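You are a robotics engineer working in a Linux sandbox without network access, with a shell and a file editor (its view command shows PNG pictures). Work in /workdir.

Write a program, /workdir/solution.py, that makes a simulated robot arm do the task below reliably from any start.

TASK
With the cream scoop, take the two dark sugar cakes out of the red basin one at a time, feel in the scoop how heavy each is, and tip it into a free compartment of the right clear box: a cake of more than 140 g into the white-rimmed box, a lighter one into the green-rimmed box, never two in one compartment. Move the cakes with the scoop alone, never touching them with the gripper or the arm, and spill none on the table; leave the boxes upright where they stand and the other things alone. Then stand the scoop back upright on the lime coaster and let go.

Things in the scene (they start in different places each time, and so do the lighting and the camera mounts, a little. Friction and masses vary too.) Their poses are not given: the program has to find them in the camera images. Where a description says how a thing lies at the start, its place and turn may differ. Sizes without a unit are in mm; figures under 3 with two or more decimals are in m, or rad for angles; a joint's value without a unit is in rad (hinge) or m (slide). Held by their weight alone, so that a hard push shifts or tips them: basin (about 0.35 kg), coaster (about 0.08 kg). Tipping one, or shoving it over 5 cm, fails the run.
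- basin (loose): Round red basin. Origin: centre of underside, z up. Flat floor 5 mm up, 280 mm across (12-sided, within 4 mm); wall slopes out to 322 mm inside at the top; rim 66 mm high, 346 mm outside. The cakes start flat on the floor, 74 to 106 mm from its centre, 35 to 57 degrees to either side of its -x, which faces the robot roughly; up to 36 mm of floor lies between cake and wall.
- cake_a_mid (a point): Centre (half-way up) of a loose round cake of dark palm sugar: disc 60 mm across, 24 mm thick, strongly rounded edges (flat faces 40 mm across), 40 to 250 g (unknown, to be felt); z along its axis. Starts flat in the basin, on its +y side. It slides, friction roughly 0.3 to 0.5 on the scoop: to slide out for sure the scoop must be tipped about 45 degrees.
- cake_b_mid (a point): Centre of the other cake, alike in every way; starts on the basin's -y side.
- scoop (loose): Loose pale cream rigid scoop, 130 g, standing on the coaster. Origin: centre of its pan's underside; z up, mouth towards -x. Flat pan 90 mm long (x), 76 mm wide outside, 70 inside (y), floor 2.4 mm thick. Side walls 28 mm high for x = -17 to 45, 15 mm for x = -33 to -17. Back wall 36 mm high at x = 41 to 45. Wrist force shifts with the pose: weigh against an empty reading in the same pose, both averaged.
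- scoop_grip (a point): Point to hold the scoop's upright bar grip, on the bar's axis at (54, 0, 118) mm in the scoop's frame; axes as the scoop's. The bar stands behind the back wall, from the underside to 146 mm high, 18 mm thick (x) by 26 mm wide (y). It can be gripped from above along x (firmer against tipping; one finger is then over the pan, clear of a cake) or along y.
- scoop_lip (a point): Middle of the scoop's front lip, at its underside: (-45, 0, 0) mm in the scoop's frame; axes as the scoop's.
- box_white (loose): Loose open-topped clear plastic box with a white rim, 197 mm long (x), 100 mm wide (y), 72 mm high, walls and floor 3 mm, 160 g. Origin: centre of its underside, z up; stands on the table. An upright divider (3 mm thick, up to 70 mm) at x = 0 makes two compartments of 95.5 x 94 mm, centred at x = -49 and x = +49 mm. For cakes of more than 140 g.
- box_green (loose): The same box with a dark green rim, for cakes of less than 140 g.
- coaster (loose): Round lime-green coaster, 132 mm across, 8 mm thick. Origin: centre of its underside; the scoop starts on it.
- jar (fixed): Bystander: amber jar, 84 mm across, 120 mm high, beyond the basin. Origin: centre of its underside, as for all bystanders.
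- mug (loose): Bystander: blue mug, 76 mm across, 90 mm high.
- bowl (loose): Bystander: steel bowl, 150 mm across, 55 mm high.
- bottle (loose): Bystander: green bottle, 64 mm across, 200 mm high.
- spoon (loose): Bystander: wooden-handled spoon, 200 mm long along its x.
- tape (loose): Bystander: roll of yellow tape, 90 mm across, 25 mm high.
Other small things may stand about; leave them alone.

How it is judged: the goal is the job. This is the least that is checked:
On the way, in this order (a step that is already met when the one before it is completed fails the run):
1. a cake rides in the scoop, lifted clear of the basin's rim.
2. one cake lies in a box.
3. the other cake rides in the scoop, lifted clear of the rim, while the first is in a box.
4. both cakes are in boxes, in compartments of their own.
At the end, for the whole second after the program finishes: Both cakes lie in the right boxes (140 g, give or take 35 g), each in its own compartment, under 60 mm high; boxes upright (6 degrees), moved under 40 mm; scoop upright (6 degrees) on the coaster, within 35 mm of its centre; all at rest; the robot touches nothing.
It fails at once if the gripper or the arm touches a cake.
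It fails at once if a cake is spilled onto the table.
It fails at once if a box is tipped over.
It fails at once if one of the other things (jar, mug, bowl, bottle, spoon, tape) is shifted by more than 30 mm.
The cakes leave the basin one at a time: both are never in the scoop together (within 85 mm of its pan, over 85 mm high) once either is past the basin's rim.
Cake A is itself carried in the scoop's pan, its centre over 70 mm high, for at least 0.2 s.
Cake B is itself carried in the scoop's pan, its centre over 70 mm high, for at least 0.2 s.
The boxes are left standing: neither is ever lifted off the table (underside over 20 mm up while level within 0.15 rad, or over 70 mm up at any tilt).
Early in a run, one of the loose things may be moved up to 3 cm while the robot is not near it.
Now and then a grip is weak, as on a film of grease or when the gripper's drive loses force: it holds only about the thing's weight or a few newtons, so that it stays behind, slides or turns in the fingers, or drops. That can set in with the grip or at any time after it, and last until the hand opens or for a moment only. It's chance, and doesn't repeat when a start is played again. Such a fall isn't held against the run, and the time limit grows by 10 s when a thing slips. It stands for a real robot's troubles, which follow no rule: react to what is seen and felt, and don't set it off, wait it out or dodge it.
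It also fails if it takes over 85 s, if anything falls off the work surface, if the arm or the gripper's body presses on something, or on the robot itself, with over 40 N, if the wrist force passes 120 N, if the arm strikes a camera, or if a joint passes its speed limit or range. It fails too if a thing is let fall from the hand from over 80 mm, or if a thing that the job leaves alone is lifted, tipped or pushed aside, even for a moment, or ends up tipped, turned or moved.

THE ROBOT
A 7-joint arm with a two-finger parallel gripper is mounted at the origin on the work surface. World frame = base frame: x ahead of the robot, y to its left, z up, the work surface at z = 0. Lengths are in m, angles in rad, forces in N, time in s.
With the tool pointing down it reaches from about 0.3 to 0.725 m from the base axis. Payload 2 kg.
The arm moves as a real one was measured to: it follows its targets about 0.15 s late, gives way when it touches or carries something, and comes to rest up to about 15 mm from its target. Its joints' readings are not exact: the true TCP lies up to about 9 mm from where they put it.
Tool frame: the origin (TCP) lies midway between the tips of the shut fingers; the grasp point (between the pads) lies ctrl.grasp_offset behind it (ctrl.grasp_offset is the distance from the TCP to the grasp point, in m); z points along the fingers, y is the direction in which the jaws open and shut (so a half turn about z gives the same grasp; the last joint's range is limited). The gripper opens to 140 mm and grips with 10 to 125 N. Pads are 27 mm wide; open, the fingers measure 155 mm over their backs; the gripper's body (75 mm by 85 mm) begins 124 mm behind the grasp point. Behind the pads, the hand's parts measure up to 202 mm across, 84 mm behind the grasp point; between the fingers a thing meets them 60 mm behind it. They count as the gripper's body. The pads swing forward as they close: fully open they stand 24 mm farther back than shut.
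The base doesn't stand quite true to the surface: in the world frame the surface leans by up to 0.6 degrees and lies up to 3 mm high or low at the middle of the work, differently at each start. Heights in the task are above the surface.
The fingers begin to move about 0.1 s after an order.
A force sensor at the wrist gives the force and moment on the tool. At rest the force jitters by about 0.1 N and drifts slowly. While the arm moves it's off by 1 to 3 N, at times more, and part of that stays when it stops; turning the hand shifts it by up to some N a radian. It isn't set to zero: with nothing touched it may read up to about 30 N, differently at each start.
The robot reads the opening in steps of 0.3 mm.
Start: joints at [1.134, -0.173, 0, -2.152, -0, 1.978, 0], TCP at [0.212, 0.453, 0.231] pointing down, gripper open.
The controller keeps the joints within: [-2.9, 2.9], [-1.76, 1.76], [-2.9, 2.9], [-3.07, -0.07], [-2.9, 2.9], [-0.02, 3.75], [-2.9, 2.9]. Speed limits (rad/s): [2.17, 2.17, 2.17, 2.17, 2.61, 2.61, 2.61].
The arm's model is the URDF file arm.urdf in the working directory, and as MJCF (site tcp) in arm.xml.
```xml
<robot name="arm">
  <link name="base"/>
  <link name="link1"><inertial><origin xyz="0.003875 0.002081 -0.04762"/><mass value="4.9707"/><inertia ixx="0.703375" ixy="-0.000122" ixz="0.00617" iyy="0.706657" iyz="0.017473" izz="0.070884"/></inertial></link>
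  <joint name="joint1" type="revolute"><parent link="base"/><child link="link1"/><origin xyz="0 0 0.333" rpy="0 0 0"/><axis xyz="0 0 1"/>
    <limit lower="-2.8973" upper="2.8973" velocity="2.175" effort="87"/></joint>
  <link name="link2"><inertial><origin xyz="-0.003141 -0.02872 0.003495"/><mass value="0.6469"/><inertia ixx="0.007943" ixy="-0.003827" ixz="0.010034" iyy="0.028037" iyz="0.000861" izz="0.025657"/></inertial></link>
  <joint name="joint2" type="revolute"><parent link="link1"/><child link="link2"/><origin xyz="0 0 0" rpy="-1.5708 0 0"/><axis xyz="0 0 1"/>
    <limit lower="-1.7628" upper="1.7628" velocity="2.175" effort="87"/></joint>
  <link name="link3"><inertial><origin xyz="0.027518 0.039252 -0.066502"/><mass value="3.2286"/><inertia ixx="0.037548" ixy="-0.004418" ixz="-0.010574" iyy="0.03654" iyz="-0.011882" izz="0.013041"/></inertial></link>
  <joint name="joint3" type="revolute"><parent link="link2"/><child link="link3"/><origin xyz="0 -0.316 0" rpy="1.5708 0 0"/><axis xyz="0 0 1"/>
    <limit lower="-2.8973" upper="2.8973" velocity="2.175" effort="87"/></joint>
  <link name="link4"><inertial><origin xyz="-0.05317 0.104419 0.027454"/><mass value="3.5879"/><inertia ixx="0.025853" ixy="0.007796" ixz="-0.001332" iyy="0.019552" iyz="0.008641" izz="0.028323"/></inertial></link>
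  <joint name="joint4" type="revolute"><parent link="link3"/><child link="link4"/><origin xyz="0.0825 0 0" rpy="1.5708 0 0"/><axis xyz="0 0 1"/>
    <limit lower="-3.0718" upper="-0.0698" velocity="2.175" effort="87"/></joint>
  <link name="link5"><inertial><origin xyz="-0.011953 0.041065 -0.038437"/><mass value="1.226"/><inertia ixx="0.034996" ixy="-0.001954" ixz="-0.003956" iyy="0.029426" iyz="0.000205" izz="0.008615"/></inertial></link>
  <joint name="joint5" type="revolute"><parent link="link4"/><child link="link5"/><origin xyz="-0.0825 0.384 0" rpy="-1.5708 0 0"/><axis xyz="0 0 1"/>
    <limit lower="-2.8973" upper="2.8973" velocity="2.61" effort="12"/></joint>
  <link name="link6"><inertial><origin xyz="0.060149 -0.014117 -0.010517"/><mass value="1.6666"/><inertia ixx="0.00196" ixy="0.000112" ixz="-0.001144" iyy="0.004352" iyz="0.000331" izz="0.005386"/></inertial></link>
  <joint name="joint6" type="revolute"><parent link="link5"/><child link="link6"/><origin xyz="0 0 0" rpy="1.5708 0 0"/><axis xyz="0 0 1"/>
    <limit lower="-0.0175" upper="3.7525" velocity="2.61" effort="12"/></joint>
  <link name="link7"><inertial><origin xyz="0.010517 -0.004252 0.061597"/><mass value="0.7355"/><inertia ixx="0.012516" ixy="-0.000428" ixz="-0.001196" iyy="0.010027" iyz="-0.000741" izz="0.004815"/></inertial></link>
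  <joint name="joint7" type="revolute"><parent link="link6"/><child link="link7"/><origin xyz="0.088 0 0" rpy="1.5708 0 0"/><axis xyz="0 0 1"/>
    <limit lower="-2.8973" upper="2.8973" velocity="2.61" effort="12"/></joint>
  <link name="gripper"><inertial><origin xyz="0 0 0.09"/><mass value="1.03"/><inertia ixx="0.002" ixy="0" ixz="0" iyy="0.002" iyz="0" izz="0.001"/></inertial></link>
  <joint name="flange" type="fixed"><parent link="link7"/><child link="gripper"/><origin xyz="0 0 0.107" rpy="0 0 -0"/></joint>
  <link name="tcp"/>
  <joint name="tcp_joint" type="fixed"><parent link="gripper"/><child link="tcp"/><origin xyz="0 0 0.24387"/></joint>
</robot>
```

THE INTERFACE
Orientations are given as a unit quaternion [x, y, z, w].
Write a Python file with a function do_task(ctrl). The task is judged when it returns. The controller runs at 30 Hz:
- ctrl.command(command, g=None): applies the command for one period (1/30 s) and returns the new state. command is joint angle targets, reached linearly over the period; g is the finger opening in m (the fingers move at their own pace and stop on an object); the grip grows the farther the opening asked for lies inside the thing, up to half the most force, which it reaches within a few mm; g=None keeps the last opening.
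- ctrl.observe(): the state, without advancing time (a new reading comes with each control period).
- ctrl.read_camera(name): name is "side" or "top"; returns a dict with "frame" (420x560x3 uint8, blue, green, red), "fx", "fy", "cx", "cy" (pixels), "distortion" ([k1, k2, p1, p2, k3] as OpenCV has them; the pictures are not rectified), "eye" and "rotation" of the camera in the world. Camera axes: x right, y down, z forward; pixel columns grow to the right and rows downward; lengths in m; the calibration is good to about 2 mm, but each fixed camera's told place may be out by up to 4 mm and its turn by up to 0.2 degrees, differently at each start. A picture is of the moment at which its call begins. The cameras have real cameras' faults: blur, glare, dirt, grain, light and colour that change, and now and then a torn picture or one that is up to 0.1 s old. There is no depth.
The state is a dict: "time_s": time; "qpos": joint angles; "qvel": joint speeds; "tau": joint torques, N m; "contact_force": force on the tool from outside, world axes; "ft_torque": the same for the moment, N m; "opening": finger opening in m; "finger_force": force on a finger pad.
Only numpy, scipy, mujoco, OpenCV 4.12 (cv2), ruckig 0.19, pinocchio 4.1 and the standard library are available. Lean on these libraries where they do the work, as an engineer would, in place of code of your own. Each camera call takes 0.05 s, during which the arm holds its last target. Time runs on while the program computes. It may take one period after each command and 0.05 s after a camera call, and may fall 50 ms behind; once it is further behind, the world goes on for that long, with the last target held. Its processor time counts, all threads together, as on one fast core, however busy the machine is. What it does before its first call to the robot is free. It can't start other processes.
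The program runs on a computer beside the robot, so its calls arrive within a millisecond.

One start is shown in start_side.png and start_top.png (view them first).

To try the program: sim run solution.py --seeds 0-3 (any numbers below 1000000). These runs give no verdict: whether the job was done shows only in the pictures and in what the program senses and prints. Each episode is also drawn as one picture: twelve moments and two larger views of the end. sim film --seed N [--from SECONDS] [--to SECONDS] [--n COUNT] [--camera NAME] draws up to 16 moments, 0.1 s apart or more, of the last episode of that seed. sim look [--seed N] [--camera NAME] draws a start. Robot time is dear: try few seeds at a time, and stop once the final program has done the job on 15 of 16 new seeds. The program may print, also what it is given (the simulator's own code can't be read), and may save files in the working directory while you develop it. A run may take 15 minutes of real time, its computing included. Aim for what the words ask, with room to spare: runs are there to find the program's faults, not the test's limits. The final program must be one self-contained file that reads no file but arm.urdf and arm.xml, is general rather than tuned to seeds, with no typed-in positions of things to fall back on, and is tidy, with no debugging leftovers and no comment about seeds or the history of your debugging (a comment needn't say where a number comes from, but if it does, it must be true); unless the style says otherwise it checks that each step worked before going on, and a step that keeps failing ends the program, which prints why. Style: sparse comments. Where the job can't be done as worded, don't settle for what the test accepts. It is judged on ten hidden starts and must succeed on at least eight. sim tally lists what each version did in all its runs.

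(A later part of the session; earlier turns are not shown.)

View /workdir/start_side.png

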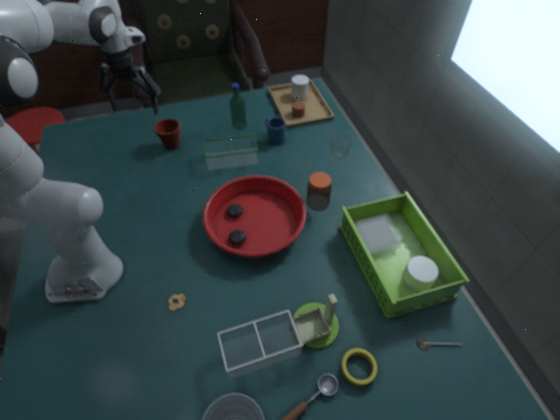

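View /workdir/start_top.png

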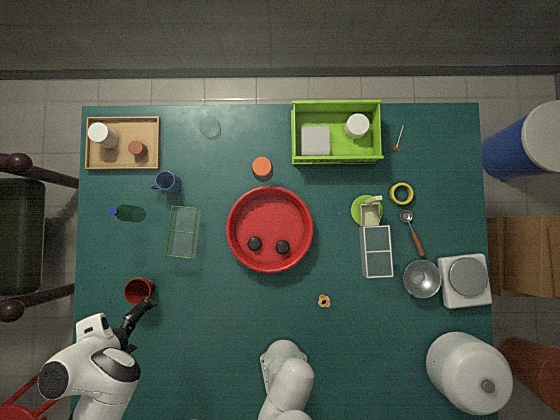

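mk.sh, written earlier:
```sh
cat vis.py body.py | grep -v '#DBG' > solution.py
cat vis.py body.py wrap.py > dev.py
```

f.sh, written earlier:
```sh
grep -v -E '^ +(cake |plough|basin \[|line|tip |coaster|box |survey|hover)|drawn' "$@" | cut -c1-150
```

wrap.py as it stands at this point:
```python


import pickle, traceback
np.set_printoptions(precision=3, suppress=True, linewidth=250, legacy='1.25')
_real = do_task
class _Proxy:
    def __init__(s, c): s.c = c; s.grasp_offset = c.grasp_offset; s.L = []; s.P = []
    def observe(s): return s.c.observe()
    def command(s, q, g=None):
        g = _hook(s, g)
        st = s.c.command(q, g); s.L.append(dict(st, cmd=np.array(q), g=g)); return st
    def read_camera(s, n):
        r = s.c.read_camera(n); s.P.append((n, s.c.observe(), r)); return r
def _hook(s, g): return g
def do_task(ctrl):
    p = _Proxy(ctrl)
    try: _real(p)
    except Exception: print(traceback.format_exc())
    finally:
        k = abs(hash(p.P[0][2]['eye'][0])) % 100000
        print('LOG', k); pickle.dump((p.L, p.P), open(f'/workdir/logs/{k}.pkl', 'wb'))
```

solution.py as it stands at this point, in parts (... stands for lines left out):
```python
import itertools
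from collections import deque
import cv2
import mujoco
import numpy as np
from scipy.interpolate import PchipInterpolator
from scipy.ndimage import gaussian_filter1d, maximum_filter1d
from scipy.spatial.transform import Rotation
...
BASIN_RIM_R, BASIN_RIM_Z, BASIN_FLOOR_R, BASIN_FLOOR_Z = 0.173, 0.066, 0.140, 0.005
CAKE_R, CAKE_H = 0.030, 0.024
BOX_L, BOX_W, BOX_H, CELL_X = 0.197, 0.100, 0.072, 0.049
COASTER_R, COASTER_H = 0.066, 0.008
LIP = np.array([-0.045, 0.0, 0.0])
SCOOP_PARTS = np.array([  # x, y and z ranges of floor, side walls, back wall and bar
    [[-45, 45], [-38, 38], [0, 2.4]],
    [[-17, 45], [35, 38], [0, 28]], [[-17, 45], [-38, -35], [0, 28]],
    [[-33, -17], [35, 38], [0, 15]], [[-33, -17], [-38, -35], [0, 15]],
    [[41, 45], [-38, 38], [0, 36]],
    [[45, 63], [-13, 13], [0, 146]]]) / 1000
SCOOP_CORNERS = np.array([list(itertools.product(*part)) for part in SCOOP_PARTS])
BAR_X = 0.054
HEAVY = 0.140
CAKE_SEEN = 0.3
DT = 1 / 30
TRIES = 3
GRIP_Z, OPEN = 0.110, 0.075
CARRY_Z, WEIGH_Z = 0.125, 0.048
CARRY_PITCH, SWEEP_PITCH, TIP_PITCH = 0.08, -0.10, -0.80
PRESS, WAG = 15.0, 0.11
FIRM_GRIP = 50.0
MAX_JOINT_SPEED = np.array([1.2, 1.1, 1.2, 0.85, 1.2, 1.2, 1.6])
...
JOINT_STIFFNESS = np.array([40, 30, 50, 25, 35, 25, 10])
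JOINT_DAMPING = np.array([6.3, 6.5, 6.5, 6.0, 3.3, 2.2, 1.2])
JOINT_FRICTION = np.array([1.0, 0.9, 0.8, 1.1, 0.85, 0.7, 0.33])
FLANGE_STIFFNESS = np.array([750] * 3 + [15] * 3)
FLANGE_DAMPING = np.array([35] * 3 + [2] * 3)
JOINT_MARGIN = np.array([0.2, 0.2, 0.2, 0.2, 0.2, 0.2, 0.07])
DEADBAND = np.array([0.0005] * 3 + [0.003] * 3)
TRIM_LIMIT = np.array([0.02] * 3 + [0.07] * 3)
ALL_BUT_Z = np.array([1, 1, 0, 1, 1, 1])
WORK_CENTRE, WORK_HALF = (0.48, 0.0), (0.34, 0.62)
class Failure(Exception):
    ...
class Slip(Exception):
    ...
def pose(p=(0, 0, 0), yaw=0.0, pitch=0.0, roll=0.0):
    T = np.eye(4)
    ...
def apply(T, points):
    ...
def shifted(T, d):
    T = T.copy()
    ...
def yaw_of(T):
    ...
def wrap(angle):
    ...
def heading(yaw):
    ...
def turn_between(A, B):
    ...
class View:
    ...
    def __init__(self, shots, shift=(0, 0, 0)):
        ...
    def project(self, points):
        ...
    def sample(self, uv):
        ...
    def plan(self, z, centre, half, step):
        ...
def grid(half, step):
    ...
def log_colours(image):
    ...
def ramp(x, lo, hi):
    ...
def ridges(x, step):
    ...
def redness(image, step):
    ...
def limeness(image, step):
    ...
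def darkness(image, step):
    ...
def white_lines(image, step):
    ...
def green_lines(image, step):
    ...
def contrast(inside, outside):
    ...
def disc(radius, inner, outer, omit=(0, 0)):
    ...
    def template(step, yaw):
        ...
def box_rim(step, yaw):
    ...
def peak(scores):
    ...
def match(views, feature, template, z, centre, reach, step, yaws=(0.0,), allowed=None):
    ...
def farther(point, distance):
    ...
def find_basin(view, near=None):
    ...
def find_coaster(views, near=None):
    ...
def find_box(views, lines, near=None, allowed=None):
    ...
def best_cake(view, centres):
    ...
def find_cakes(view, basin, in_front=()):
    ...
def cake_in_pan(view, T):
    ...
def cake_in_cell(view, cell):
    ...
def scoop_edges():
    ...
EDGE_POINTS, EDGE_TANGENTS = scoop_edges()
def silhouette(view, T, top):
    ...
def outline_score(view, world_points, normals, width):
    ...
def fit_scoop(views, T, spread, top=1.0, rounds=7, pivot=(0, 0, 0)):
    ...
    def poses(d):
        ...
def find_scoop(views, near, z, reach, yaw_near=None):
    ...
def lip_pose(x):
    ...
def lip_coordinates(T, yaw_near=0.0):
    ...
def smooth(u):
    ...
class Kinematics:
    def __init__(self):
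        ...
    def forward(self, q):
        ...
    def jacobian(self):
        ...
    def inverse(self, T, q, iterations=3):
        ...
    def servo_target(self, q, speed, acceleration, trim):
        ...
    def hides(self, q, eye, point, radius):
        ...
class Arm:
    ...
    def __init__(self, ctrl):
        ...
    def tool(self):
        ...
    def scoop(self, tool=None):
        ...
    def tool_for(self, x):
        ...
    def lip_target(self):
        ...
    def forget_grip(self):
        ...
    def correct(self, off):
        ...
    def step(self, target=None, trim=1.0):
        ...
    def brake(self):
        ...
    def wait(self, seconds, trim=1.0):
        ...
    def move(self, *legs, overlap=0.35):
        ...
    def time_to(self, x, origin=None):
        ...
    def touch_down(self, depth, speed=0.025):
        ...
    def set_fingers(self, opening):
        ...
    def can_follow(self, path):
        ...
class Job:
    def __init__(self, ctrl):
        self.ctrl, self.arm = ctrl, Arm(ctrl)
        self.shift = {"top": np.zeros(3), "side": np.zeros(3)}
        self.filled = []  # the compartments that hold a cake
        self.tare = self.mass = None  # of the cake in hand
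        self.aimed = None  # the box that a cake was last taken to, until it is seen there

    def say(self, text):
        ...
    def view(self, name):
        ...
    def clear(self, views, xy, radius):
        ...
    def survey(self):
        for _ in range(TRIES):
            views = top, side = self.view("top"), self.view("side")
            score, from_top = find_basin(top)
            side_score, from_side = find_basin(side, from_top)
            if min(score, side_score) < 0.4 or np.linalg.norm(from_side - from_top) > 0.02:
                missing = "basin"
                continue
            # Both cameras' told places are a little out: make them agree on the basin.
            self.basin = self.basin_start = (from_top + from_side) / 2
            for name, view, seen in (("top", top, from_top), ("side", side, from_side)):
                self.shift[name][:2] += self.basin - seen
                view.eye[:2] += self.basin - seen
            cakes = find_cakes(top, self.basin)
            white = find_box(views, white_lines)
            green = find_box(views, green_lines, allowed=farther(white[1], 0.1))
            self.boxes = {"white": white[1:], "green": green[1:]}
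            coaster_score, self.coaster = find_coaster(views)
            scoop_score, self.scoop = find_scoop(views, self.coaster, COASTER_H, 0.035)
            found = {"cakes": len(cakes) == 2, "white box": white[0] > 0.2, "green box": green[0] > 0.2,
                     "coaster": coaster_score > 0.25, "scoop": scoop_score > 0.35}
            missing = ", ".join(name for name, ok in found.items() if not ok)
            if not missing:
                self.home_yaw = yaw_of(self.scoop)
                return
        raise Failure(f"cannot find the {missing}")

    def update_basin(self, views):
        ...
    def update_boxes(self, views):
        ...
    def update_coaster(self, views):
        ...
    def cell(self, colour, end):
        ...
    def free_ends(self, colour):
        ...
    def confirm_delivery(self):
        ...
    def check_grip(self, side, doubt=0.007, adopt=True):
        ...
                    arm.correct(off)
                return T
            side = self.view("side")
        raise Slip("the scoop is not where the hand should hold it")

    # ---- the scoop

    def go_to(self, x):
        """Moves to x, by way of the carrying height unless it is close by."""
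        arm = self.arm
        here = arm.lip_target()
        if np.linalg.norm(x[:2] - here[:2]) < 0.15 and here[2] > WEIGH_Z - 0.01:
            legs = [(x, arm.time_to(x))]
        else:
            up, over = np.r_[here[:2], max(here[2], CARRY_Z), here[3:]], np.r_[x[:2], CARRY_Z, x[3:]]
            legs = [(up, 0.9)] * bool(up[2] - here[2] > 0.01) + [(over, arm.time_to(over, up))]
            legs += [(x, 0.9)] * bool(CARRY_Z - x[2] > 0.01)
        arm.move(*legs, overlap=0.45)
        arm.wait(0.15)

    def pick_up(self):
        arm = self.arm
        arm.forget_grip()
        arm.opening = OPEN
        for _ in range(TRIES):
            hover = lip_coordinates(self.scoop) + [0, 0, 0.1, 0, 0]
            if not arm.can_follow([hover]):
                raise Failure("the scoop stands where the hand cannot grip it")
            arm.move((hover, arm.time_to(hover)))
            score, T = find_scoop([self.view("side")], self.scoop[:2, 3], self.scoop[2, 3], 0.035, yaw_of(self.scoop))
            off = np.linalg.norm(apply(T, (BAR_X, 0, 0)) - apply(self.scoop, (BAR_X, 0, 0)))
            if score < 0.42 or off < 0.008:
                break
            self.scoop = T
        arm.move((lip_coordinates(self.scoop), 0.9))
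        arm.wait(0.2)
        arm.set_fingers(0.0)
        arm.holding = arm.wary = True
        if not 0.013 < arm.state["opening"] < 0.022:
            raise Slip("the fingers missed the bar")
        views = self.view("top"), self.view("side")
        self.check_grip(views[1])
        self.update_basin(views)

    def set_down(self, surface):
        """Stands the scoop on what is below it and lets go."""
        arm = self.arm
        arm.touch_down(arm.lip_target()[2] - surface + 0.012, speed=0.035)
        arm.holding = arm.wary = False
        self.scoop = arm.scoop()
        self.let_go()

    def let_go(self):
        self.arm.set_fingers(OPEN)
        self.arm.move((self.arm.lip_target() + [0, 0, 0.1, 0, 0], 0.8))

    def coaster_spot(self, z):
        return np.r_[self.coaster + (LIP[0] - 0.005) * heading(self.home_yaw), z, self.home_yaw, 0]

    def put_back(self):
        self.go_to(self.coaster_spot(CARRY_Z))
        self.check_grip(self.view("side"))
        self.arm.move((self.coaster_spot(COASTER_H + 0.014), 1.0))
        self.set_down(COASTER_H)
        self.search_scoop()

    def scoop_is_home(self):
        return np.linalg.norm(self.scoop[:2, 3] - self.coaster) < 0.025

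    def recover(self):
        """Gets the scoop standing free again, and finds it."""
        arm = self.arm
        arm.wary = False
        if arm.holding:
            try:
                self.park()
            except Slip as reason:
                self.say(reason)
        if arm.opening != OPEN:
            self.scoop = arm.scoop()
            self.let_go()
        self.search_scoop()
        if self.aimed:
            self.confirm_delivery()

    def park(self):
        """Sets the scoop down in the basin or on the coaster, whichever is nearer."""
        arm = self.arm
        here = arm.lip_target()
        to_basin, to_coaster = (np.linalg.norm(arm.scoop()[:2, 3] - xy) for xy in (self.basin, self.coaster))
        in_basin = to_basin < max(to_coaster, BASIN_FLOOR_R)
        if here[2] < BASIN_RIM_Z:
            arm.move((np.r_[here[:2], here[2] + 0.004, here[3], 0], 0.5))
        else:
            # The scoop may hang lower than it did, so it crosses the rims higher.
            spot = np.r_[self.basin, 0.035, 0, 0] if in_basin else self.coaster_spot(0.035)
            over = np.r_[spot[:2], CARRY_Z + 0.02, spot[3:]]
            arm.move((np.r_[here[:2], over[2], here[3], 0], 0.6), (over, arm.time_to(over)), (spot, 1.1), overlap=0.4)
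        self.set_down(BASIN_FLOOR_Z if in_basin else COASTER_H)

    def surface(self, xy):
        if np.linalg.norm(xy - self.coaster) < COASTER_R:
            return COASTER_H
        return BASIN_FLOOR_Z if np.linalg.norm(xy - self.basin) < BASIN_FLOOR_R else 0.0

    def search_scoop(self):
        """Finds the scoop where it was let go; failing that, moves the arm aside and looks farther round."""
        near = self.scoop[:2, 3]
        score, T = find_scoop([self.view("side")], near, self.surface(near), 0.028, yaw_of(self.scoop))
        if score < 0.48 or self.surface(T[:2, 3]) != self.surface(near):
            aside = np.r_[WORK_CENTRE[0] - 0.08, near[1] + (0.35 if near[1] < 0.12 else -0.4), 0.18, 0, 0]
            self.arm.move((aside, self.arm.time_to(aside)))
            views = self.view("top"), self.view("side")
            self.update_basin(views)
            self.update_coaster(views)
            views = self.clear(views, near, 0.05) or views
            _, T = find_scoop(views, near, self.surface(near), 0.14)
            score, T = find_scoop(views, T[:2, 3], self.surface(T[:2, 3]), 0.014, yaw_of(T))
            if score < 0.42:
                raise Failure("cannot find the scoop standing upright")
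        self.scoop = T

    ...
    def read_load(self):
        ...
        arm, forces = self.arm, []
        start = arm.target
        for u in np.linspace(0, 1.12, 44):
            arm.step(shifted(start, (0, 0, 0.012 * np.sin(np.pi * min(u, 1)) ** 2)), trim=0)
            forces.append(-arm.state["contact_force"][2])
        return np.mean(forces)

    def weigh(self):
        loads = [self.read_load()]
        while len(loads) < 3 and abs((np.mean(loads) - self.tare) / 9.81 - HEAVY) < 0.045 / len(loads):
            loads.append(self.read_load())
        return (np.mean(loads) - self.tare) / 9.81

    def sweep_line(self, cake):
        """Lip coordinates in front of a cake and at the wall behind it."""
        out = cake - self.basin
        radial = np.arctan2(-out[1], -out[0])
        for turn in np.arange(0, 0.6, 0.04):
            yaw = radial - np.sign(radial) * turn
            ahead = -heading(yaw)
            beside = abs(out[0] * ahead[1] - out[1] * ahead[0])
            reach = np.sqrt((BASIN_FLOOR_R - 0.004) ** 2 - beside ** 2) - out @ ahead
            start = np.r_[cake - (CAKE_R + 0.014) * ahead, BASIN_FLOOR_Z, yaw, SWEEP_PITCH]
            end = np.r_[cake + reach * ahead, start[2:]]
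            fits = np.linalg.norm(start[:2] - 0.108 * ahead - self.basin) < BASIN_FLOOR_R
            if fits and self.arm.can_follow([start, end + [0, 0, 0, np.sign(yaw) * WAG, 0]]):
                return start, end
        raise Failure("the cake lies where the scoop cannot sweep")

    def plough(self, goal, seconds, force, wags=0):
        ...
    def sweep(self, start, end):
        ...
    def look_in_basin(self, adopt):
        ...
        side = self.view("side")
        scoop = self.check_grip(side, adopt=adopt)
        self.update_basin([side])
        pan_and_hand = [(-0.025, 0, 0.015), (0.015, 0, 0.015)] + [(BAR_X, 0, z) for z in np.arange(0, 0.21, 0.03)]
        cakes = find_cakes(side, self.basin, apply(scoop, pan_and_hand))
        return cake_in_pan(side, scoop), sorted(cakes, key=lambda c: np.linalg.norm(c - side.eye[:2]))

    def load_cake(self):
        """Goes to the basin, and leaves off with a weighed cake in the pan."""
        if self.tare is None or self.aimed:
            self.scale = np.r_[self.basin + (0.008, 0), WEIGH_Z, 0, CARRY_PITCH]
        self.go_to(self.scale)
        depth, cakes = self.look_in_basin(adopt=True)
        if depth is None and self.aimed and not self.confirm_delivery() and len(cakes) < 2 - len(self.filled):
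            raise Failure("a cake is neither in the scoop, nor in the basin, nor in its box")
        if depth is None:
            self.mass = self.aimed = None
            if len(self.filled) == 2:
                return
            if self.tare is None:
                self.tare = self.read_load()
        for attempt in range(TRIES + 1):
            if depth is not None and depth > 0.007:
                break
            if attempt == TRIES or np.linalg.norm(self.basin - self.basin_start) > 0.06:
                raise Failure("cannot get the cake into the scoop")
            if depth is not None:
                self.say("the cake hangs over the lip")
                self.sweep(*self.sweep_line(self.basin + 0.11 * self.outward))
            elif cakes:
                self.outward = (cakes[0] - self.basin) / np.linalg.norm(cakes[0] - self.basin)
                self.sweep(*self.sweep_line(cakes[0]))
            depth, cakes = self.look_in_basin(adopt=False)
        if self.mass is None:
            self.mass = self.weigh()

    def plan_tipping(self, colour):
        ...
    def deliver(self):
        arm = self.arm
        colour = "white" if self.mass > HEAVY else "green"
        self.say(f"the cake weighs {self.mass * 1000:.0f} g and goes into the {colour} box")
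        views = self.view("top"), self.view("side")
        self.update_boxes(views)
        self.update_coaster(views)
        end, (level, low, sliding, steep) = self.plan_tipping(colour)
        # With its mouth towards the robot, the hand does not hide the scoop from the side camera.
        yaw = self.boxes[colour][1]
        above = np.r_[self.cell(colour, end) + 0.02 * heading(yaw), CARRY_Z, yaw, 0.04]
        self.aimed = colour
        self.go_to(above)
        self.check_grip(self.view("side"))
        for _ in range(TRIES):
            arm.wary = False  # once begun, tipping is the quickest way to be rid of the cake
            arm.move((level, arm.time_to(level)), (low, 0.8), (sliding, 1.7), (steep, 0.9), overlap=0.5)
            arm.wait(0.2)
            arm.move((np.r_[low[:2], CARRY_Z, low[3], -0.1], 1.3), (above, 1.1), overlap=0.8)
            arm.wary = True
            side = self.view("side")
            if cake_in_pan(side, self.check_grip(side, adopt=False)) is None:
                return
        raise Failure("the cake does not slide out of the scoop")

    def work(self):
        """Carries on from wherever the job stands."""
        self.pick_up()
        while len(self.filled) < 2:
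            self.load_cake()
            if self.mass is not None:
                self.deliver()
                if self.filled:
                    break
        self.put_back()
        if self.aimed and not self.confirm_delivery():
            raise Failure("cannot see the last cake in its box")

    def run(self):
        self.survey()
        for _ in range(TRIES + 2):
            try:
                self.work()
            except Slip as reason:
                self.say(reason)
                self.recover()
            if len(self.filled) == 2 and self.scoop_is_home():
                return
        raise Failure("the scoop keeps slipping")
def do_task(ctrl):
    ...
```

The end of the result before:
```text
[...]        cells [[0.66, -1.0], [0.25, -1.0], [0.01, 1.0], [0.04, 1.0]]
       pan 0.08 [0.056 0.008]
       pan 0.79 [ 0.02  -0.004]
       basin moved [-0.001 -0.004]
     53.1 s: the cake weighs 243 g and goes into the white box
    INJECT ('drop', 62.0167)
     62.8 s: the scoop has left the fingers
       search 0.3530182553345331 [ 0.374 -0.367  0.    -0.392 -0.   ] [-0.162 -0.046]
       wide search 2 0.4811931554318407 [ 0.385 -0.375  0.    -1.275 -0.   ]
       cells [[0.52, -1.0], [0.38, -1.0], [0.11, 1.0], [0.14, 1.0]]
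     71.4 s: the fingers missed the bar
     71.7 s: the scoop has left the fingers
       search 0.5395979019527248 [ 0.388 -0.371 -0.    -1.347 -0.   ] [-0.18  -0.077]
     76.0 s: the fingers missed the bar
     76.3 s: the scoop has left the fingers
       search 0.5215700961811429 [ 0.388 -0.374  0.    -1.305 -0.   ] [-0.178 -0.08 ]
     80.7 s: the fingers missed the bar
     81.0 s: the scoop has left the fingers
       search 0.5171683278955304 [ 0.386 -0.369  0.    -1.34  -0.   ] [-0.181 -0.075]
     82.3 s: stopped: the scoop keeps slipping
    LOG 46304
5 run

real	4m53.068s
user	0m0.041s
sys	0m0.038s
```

```bash
cd /workdir; sim film --seed 5 --from 6.2 --to 8 --n 8; sim film --seed 8 --from 61.8 --to 72 --n 8; grep -E 'load' r2.txt | tr '\n' ' '; awk '/seed 3/,/LOG/' r2.txt | grep -B12 -A3 '34.5 s' | cut -c1-160; ls -t pics | head -3
```

```text
picture: /workdir/pics/part_0_5.png
picture: /workdir/pics/part_1_8.png
       load 1.128        load 1.725        load 0.848        load 2.846        load 0.333        load 2.303        load 0.553        load 0.952        load 0.812        load 2.662        load 0.803        load 2.193        load 2.139        load 2.199        load -3.435        load -2.825        load -3.341        load -0.958 part_1_8.png
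part_0_5.png
film_36_8.png
```

View /workdir/pics/part_0_5.png

View /workdir/pics/part_1_8.png

```bash
cd /workdir; grep -B10 -A3 ' 34.5 s' r2.txt | cut -c1-160; grep -B4 -A8 ' 6.4 s' r2.txt | cut -c1-160
```

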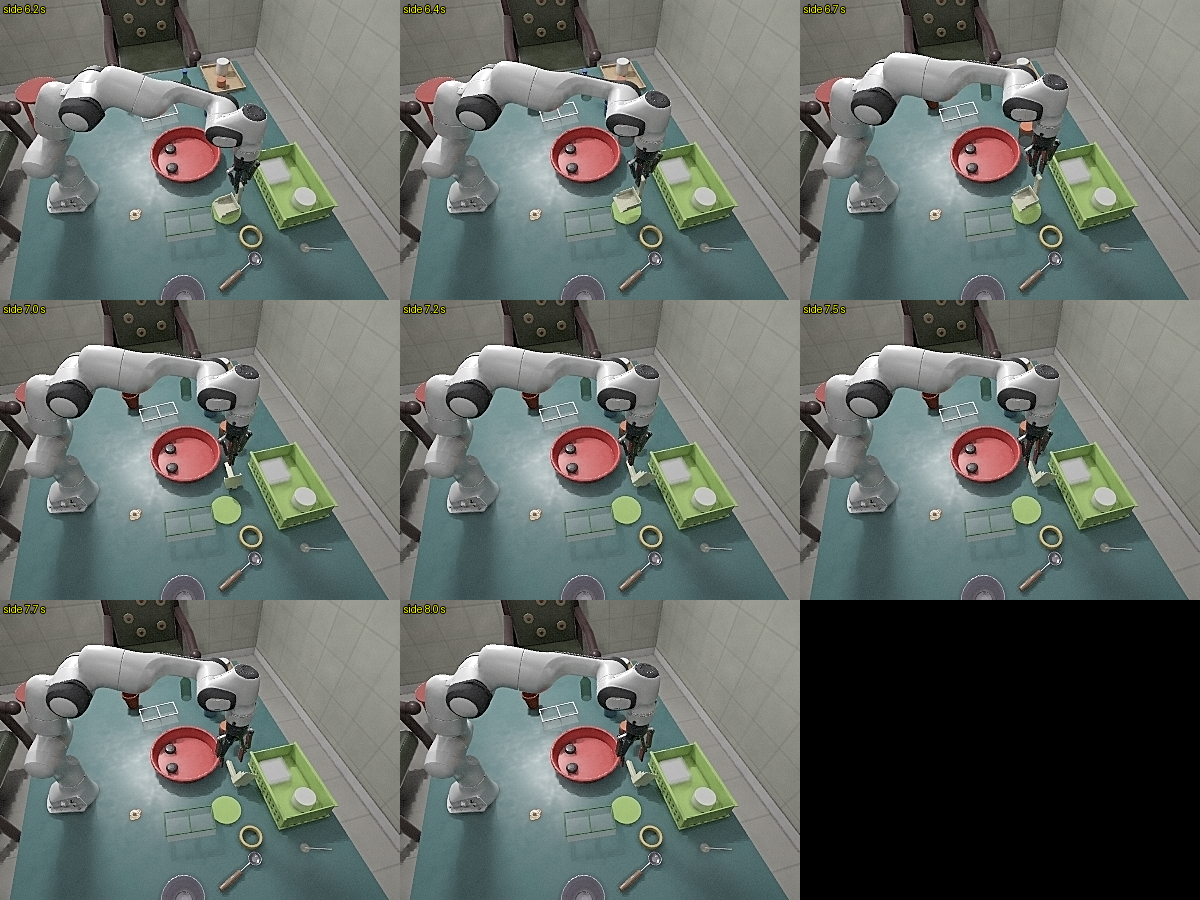

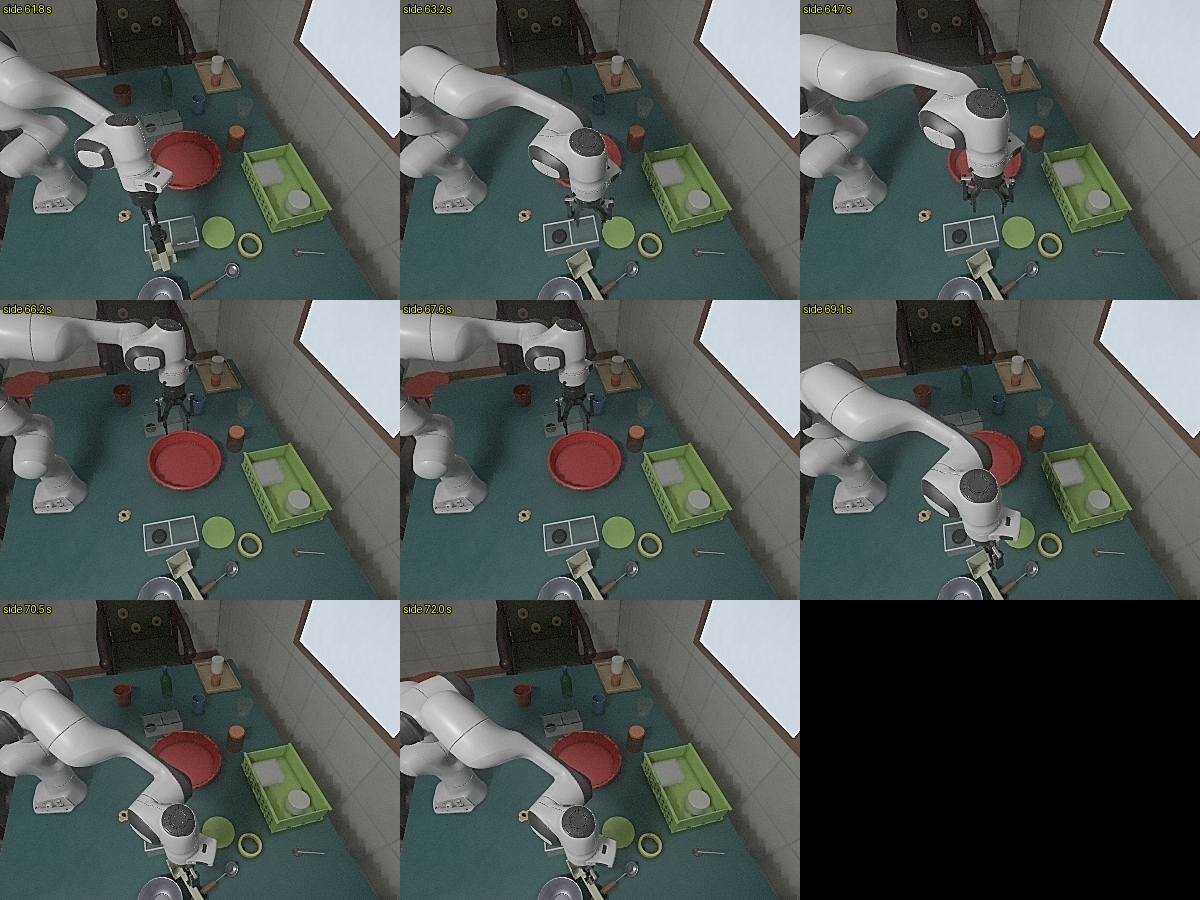

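```text
       hover 0.5194389005508274 0.0005528767072815136
       grip 29.0 0.5 [ 0.1 -0.8 -0. ] [ 0.    -0.001  0.006] track [0.9 0.5 1.3] err [-0.001  0.001  0.   ] 0.0 60.7
       basin [array([0.576, 0.006])]
       grip 31.4 0.65 [0.2 0.6 0. ] [0.012 0.001 0.002] track [-2.5 -1.   0.5] err [-0.001  0.001  0.   ] 0.0005 60.7
       basin [array([0.577, 0.006])]
       cake 0.8 [ 0.489 -0.042]
       cake 0.58 [0.532 0.094]
       pan 0.09 [0.056 0.012]
       load 1.128
       line [-0.088 -0.048] 0.501531277976699 0.0
     34.5 s: the grip has lost its force
       set down [ 0.527 -0.02   0.003  0.5   -0.002]
       search 0.5440073892951673 [ 0.53  -0.02   0.005  0.511 -0.   ] [-0.015  0.29 ]
       hover 0.5426314170141142 0.00046850819252923606
       survey [-0.001  0.003] [0.525 0.021] [array([ 0.459, -0.033]), array([0.468, 0.098])] (0.5883309841156006, array([0.468, 0.354]), 0.10471975511965977) (0
       hover 0.5335987086071312 0.0031183186666220294
       grip 5.8 0.56 [ 2.5 -4.8 -0. ] [ 0.002 -0.001  0.01 ] track [-1.   1.   1.6] err [0. 0. 0.] 0.0 60.7
       basin [array([0.525, 0.022]), array([0.524, 0.02 ])]
      6.4 s: the grip has lost its force
       set down [ 0.535 -0.251  0.012  0.305  0.002]
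       search 0.5326253606204981 [ 0.536 -0.25   0.008  0.33  -0.   ] [-0.014 -0.007]
       hover 0.5322068065832384 0.00020040604611830428
       grip 11.9 0.56 [ 0.6 -1.4 -0. ] [ 0.012 -0.001 -0.009] track [-0.1  0.4  1.6] err [ 0.002 -0.002  0.   ] 0.0 60.6
       basin [array([0.525, 0.022]), array([0.524, 0.02 ])]
       grip 14.8 0.71 [-6.3  0.6  0. ] [ 0.031  0.003 -0.004] track [-1.5 -0.1  0.2] err [ 0.002 -0.003  0.   ] 0.001 60.6
       basin [array([0.525, 0.021])]
       cake 0.73 [0.466 0.096]
```

```bash
cd /workdir; python - <<'E'
s=open('body.py').read()
def cut(a,b,new):
    global s
    i=s.index(a); j=s.index(b,i); s=s[:i]+new+s[j:]
def rep(a,b):
    global s
    assert a in s,a; s=s.replace(a,b)
cut("        self.tare = self.mass = None","\n    def say",'''        self.tare = self.mass = None  # of the cake in hand
        self.aimed = None  # the box over which a cake was last tipped, until it is seen there
        self.tips = 0
''')
cut("    def go_to","    def coaster_spot",'''    def go_to(self, x):
        """Moves to x, at carrying height unless the way lies within the basin."""
        arm = self.arm
        here = arm.lip_target()
        within = max(np.linalg.norm(p[:2] - self.basin) for p in (here, x)) < BASIN_FLOOR_R + 0.01
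        height = WEIGH_Z if within else CARRY_Z
        up, over = np.r_[here[:2], max(here[2], height), here[3:]], np.r_[x[:2], height, x[3:]]
        legs = [(up, arm.time_to(up))] * bool(up[2] - here[2] > 0.01) + [(over, arm.time_to(over, up))]
        legs += [(x, 0.9)] * bool(height - x[2] > 0.01)
        arm.move(*legs, overlap=0.45)
        arm.wait(0.1)

    def withdraw(self):
        """Lifts the open hand clear of the bar."""
        x = self.arm.lip_target()
        if x[2] < 0.1:
            self.arm.move((np.r_[x[:2], 0.115, x[3:]], 0.8))

    def hover(self):
        """Brings the open hand over the bar, following the scoop if it has been moved."""
        arm = self.arm
        self.withdraw()
        for _ in range(TRIES):
            above = lip_coordinates(self.scoop) + [0, 0, 0.1, 0, 0]
            if not arm.can_follow([above]):
                raise Failure("the scoop stands where the hand cannot grip it")
            arm.move((above, arm.time_to(above)))
            score, T = find_scoop([self.view("side")], self.scoop[:2, 3], self.scoop[2, 3], 0.035, yaw_of(self.scoop))
            off = np.linalg.norm(apply(T, (BAR_X, 0, 0)) - apply(self.scoop, (BAR_X, 0, 0)))
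            print("   hover", score, off)  #DBG
            if score < 0.42 or off < 0.008:
                return
            self.scoop = T

    def pick_up(self):
        arm = self.arm
        arm.forget_grip()
        arm.opening = OPEN
        way = lip_coordinates(self.scoop) - arm.lip_target()
        if np.linalg.norm(way[:2]) > 0.02 or abs(way[3]) > 0.15:
            self.hover()
        grasp = lip_coordinates(self.scoop)
        arm.move((grasp, arm.time_to(grasp)))
        arm.wait(0.2)
        arm.set_fingers(0.0)
        if not 0.013 < arm.state["opening"] < 0.022:
            raise Slip("the fingers missed the bar")
        arm.holding = arm.wary = True
        views = self.view("top"), self.view("side")
        self.check_grip(views[1])
        self.update_basin(views)

    def set_down(self, surface):
        """Stands the scoop on what is below it and opens the hand."""
        arm = self.arm
        arm.touch_down(arm.lip_target()[2] - surface + 0.012, speed=0.035)
        arm.holding = arm.wary = False
        self.scoop = arm.scoop()
        print("   set down", lip_coordinates(self.scoop))  #DBG
        arm.set_fingers(OPEN)

''')
cut("    def put_back","    def scoop_is_home",'''    def empty_over_coaster(self):
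        self.go_to(self.coaster_spot(CARRY_Z))
        side = self.view("side")
        return cake_in_pan(side, self.check_grip(side)) is None

    def put_back(self):
        self.arm.move((self.coaster_spot(COASTER_H + 0.014), 1.0))
        self.set_down(COASTER_H)
        self.withdraw()
        self.search_scoop()

''')
cut("            self.scoop = arm.scoop()\n            self.let_go()","    def surface",'''            self.scoop = arm.scoop()
            arm.set_fingers(OPEN)
            self.withdraw()
        self.search_scoop()

    def park(self):
        """Sets the scoop down in the basin or on the coaster, whichever is nearer."""
        arm = self.arm
        here = arm.lip_target()
        to_basin, to_coaster = (np.linalg.norm(arm.scoop()[:2, 3] - xy) for xy in (self.basin, self.coaster))
        in_basin = to_basin < max(to_coaster, BASIN_FLOOR_R)
        if here[2] < BASIN_RIM_Z or to_basin < 0.07 or to_coaster < 0.025:
            low = np.r_[here[:2], np.clip(here[2], 0.01, 0.04), here[3], 0]
            arm.move((low, arm.time_to(low)))
        else:
            # The scoop may hang lower than it did, so it crosses the rims higher.
            spot = np.r_[self.basin, 0.035, 0, 0] if in_basin else self.coaster_spot(0.035)
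            up, over = np.r_[here[:2], CARRY_Z + 0.02, here[3], 0], np.r_[spot[:2], CARRY_Z + 0.02, spot[3:]]
            arm.move((up, 0.6), (over, arm.time_to(over)), (spot, 1.1), overlap=0.45)
        self.set_down(BASIN_FLOOR_Z if in_basin else COASTER_H)

''')
rep('''        if score < 0.48 or self.surface(T[:2, 3]) != self.surface(near):
''','''        if score < 0.44 or self.surface(T[:2, 3]) != self.surface(near):
            self.withdraw()
''')
rep("            if score < 0.42:\n                raise Failure(\"cannot find","            if score < 0.5:\n                raise Failure(\"cannot find")
cut("    def weigh","    def sweep_line",'''    def weigh(self):
        mass = (self.read_load() - self.tare) / 9.81
        if abs(mass - HEAVY) < 0.04:
            mass = (mass + (self.read_load() - self.tare) / 9.81) / 2
        return mass

''')
cut("    def load_cake","        for attempt in",'''    def load_cake(self):
        """Goes to the basin and takes a cake into the pan, if one is left, and weighs it."""
        if self.tare is None or self.mass is not None:
            self.scale = np.r_[self.basin + (0.008, 0), WEIGH_Z, 0, CARRY_PITCH]
        self.go_to(self.scale)
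        depth, cakes = self.look_in_basin(adopt=True)
        if depth is None:
            lost = self.mass is not None and not (self.aimed and self.confirm_delivery())
            if lost and len(cakes) < 2 - len(self.filled):
                raise Failure("a cake is neither in the scoop, nor in the basin, nor in its box")
            self.mass = self.aimed = None
            if len(self.filled) == 2:
                return
            self.tare = self.read_load()
''')
rep("if attempt == TRIES or np.linalg.norm(self.basin - self.basin_start) > 0.06:","if attempt == TRIES:")
rep("self.basin = self.basin_start = (from_top + from_side) / 2","self.basin = (from_top + from_side) / 2\n            self.basin_start = self.basin  #DBG")
cut("        self.aimed = colour\n","def do_task",'''        self.go_to(above)
        self.check_grip(self.view("side"))
        self.aimed, self.tips = colour, self.tips + 1
        arm.wary = False  # once begun, tipping is the quickest way to be rid of the cake
        arm.move((level, arm.time_to(level)), (low, 0.8), (sliding, 1.7), (steep, 0.9), overlap=0.5)
        arm.wait(0.2)
        arm.move((np.r_[low[:2], CARRY_Z, low[3], -0.15], 1.3))
        arm.wary = True

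    def work(self):
        """Carries on from wherever the job stands until the scoop is put back."""
        self.pick_up()
        while len(self.filled) + bool(self.aimed) < 2 or not self.empty_over_coaster():
            if len(self.filled) == 2 or self.tips > TRIES:
                raise Failure("the scoop does not come empty")
            self.load_cake()
            if self.mass is not None:
                self.deliver()
        self.put_back()
        if self.aimed and not self.confirm_delivery():
            raise Failure("cannot see the last cake in its box")

    def run(self):
        self.survey()
        for _ in range(TRIES + 2):
            try:
                self.work()
            except Slip as reason:
                self.say(reason)
                self.recover()
            if self.filled and self.scoop_is_home() and (len(self.filled) == 2 or self.aimed and self.confirm_delivery()):
                self.withdraw()
                return
        raise Failure("the scoop keeps slipping")


''')
open('body.py','w').write(s)
s=open('wrap.py').read()
s=s.replace("pickle.dump((p.L, p.P)","pickle.dump((p.L, [(n, o, dict(r, frame=p.P[i - i % 3][2]['frame'])) for i, (n, o, r) in enumerate(p.P)])")
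open('wrap.py','w').write(s)
E
sh mk.sh; sed -i "s/^FAULTS=.*/FAULTS={68064:[('weak',6.0),('weak',27.0)],3104:[('drop',5.95),('drop',24.5)],65824:[('weak',15),('weak',60)]}/" inj.py; cat dev.py inj.py > devi.py; time sim run devi.py --seeds 3,4,5 > r3.txt; sh f.sh r3.txt | grep -v -E '^ +(grip|sunk)'
```

```text
seed 3: ran (75.08 s, 1.15 s of it while the program computed)
  peaks (forces smoothed over 0.04 s; joint_speed as a share of its limit): {'wrist_N': 16.96, 'joint_speed': 0.61}
  printed:
    INJECT ('weak', 6.0333)
      6.6 s: the grip has lost its force
       set down [ 0.526 -0.285  0.01   0.095 -0.001]
       search 0.4872090420229749 [ 0.521 -0.288  0.008  0.235 -0.   ] [-0.019  0.011]
       pan 0.09 [0.038 0.01 ]
       load 1.222
       pan 0.65 [0.016 0.006]
       basin moved [-0.006 -0.004]
       load 1.823
     25.9 s: the cake weighs 61 g and goes into the green box
    INJECT ('weak', 27.0333)
     27.6 s: the grip has lost its force
       set down [ 0.572  0.003  0.007 -0.003 -0.   ]
       search 0.4791638413034379 [ 0.568  0.006  0.005 -0.119 -0.   ] [0.028 0.289]
       pan 0.66 [0.016 0.004]
     34.5 s: the cake weighs 61 g and goes into the green box
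       pan 0.1 [0.056 0.014]
       cells [[0.49, -1.0], [0.23, -1.0], [0.02, 1.0], [0.05, 1.0]]
       load 0.939
       pan 0.64 [ 0.018 -0.002]
       basin moved [-0.009 -0.002]
       load 2.801
     57.9 s: the cake weighs 190 g and goes into the white box
       pan 0.1 [0.056 0.006]
       set down [ 0.536 -0.293  0.009  0.099 -0.001]
       search 0.46984534661770483 [ 0.537 -0.293  0.008  0.112 -0.   ] [-0.003  0.   ]
       cells [[0.53, -1.0], [0.11, 1.0]]
     73.1 s: done
    LOG 68064
seed 4: ran (85.11 s, 1.14 s of it while the program computed)
  peaks (forces smoothed over 0.04 s; joint_speed as a share of its limit): {'wrist_N': 17.09, 'joint_speed': 0.62}
  printed:
      6.1 s: the grip has lost its force
       set down [ 0.503 -0.284  0.013  0.17  -0.001]
       search 0.5543755280144979 [ 0.503 -0.283  0.008  0.158 -0.   ] [-0.016  0.002]
     10.2 s: the grip has lost its force
       set down [ 0.503 -0.282  0.013  0.162 -0.002]
       search 0.5375838237775801 [ 0.503 -0.28   0.008  0.109 -0.   ] [-0.016  0.003]
    INJECT ('weak', 15.025)
     15.6 s: the grip has lost its force
       set down [ 0.503 -0.277  0.008  0.109 -0.002]
       search 0.5677889283161517 [ 0.503 -0.275  0.008  0.07  -0.   ] [-0.016  0.007]
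       pan 0.09 [0.056 0.01 ]
       load 3.153
       pan 0.79 [0.022 0.002]
       basin moved [-0.004 -0.004]
       load 3.762
     34.9 s: the cake weighs 62 g and goes into the green box
       pan 0.09 [0.056 0.01 ]
       cells [[0.76, -1.0], [0.84, -1.0], [0.02, 1.0], [0.02, 1.0]]
       load 3.3
       pan 0.75 [ 0.02  -0.002]
       basin moved [-0.004 -0.004]
       load 4.874
    INJECT ('weak', 60.0083)
     60.5 s: the grip has lost its force
       set down [ 0.528  0.005  0.006  0.002 -0.002]
       search 0.5752529852674342 [ 0.534  0.004  0.005  0.01  -0.   ] [0.016 0.282]
       pan 0.74 [ 0.02  -0.002]
       load 5.046
       load 4.755
     69.5 s: the cake weighs 163 g and goes into the white box
       pan 0.06 [0.056 0.006]
       set down [ 0.516 -0.287  0.008  0.168 -0.003]
       search 0.6362498650512051 [ 0.516 -0.287  0.008  0.163 -0.   ] [-0.003 -0.002]
       cells [[0.74, -1.0], [0.15, 1.0]]
     83.2 s: done
    LOG 65824
seed 5: ran (74.05 s, 1.12 s of it while the program computed)
  peaks (forces smoothed over 0.04 s; joint_speed as a share of its limit): {'wrist_N': 38.87, 'joint_speed': 0.6}
  printed:
    INJECT ('drop', 5.975)
      6.4 s: the grip has lost its force
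       set down [ 0.552 -0.256  0.06   0.081 -0.014]
       search 0.5861432267100377 [ 0.548 -0.253  0.008  0.096 -0.   ] [-0.009  0.001]
       pan 0.13 [0.056 0.008]
       load 2.545
       pan 0.59 [ 0.022 -0.002]
       basin moved [ 0. -0.]
       load 3.634
    INJECT ('drop', 24.5083)
     25.0 s: the grip has lost its force
       set down [ 0.509  0.068  0.049  0.003 -0.004]
       search 0.5236467876266466 [ 0.509  0.073  0.005 -0.012 -0.   ] [-0.048  0.322]
       pan 0.63 [0.032 0.004]
       load 3.396
     31.2 s: the cake weighs 87 g and goes into the green box
       pan 0.13 [0.054 0.01 ]
       cells [[0.59, -1.0], [0.75, -1.0], [0.01, 1.0], [0.04, 1.0]]
       load 2.34
       pan 0.68 [0.022 0.004]
       basin moved [ 0.001 -0.   ]
       load 3.324
       load 3.269
     56.9 s: the cake weighs 98 g and goes into the green box
       pan 0.15 [0.056 0.006]
       set down [ 0.555 -0.254  0.007  0.084  0.001]
       search 0.5792746630513333 [ 0.556 -0.256  0.008  0.116 -0.   ] [-0.003 -0.002]
       cells [[0.46, 1.0]]
     72.2 s: done
    LOG 3104
3 run

real	2m19.073s
user	0m0.038s
sys	0m0.009s
```

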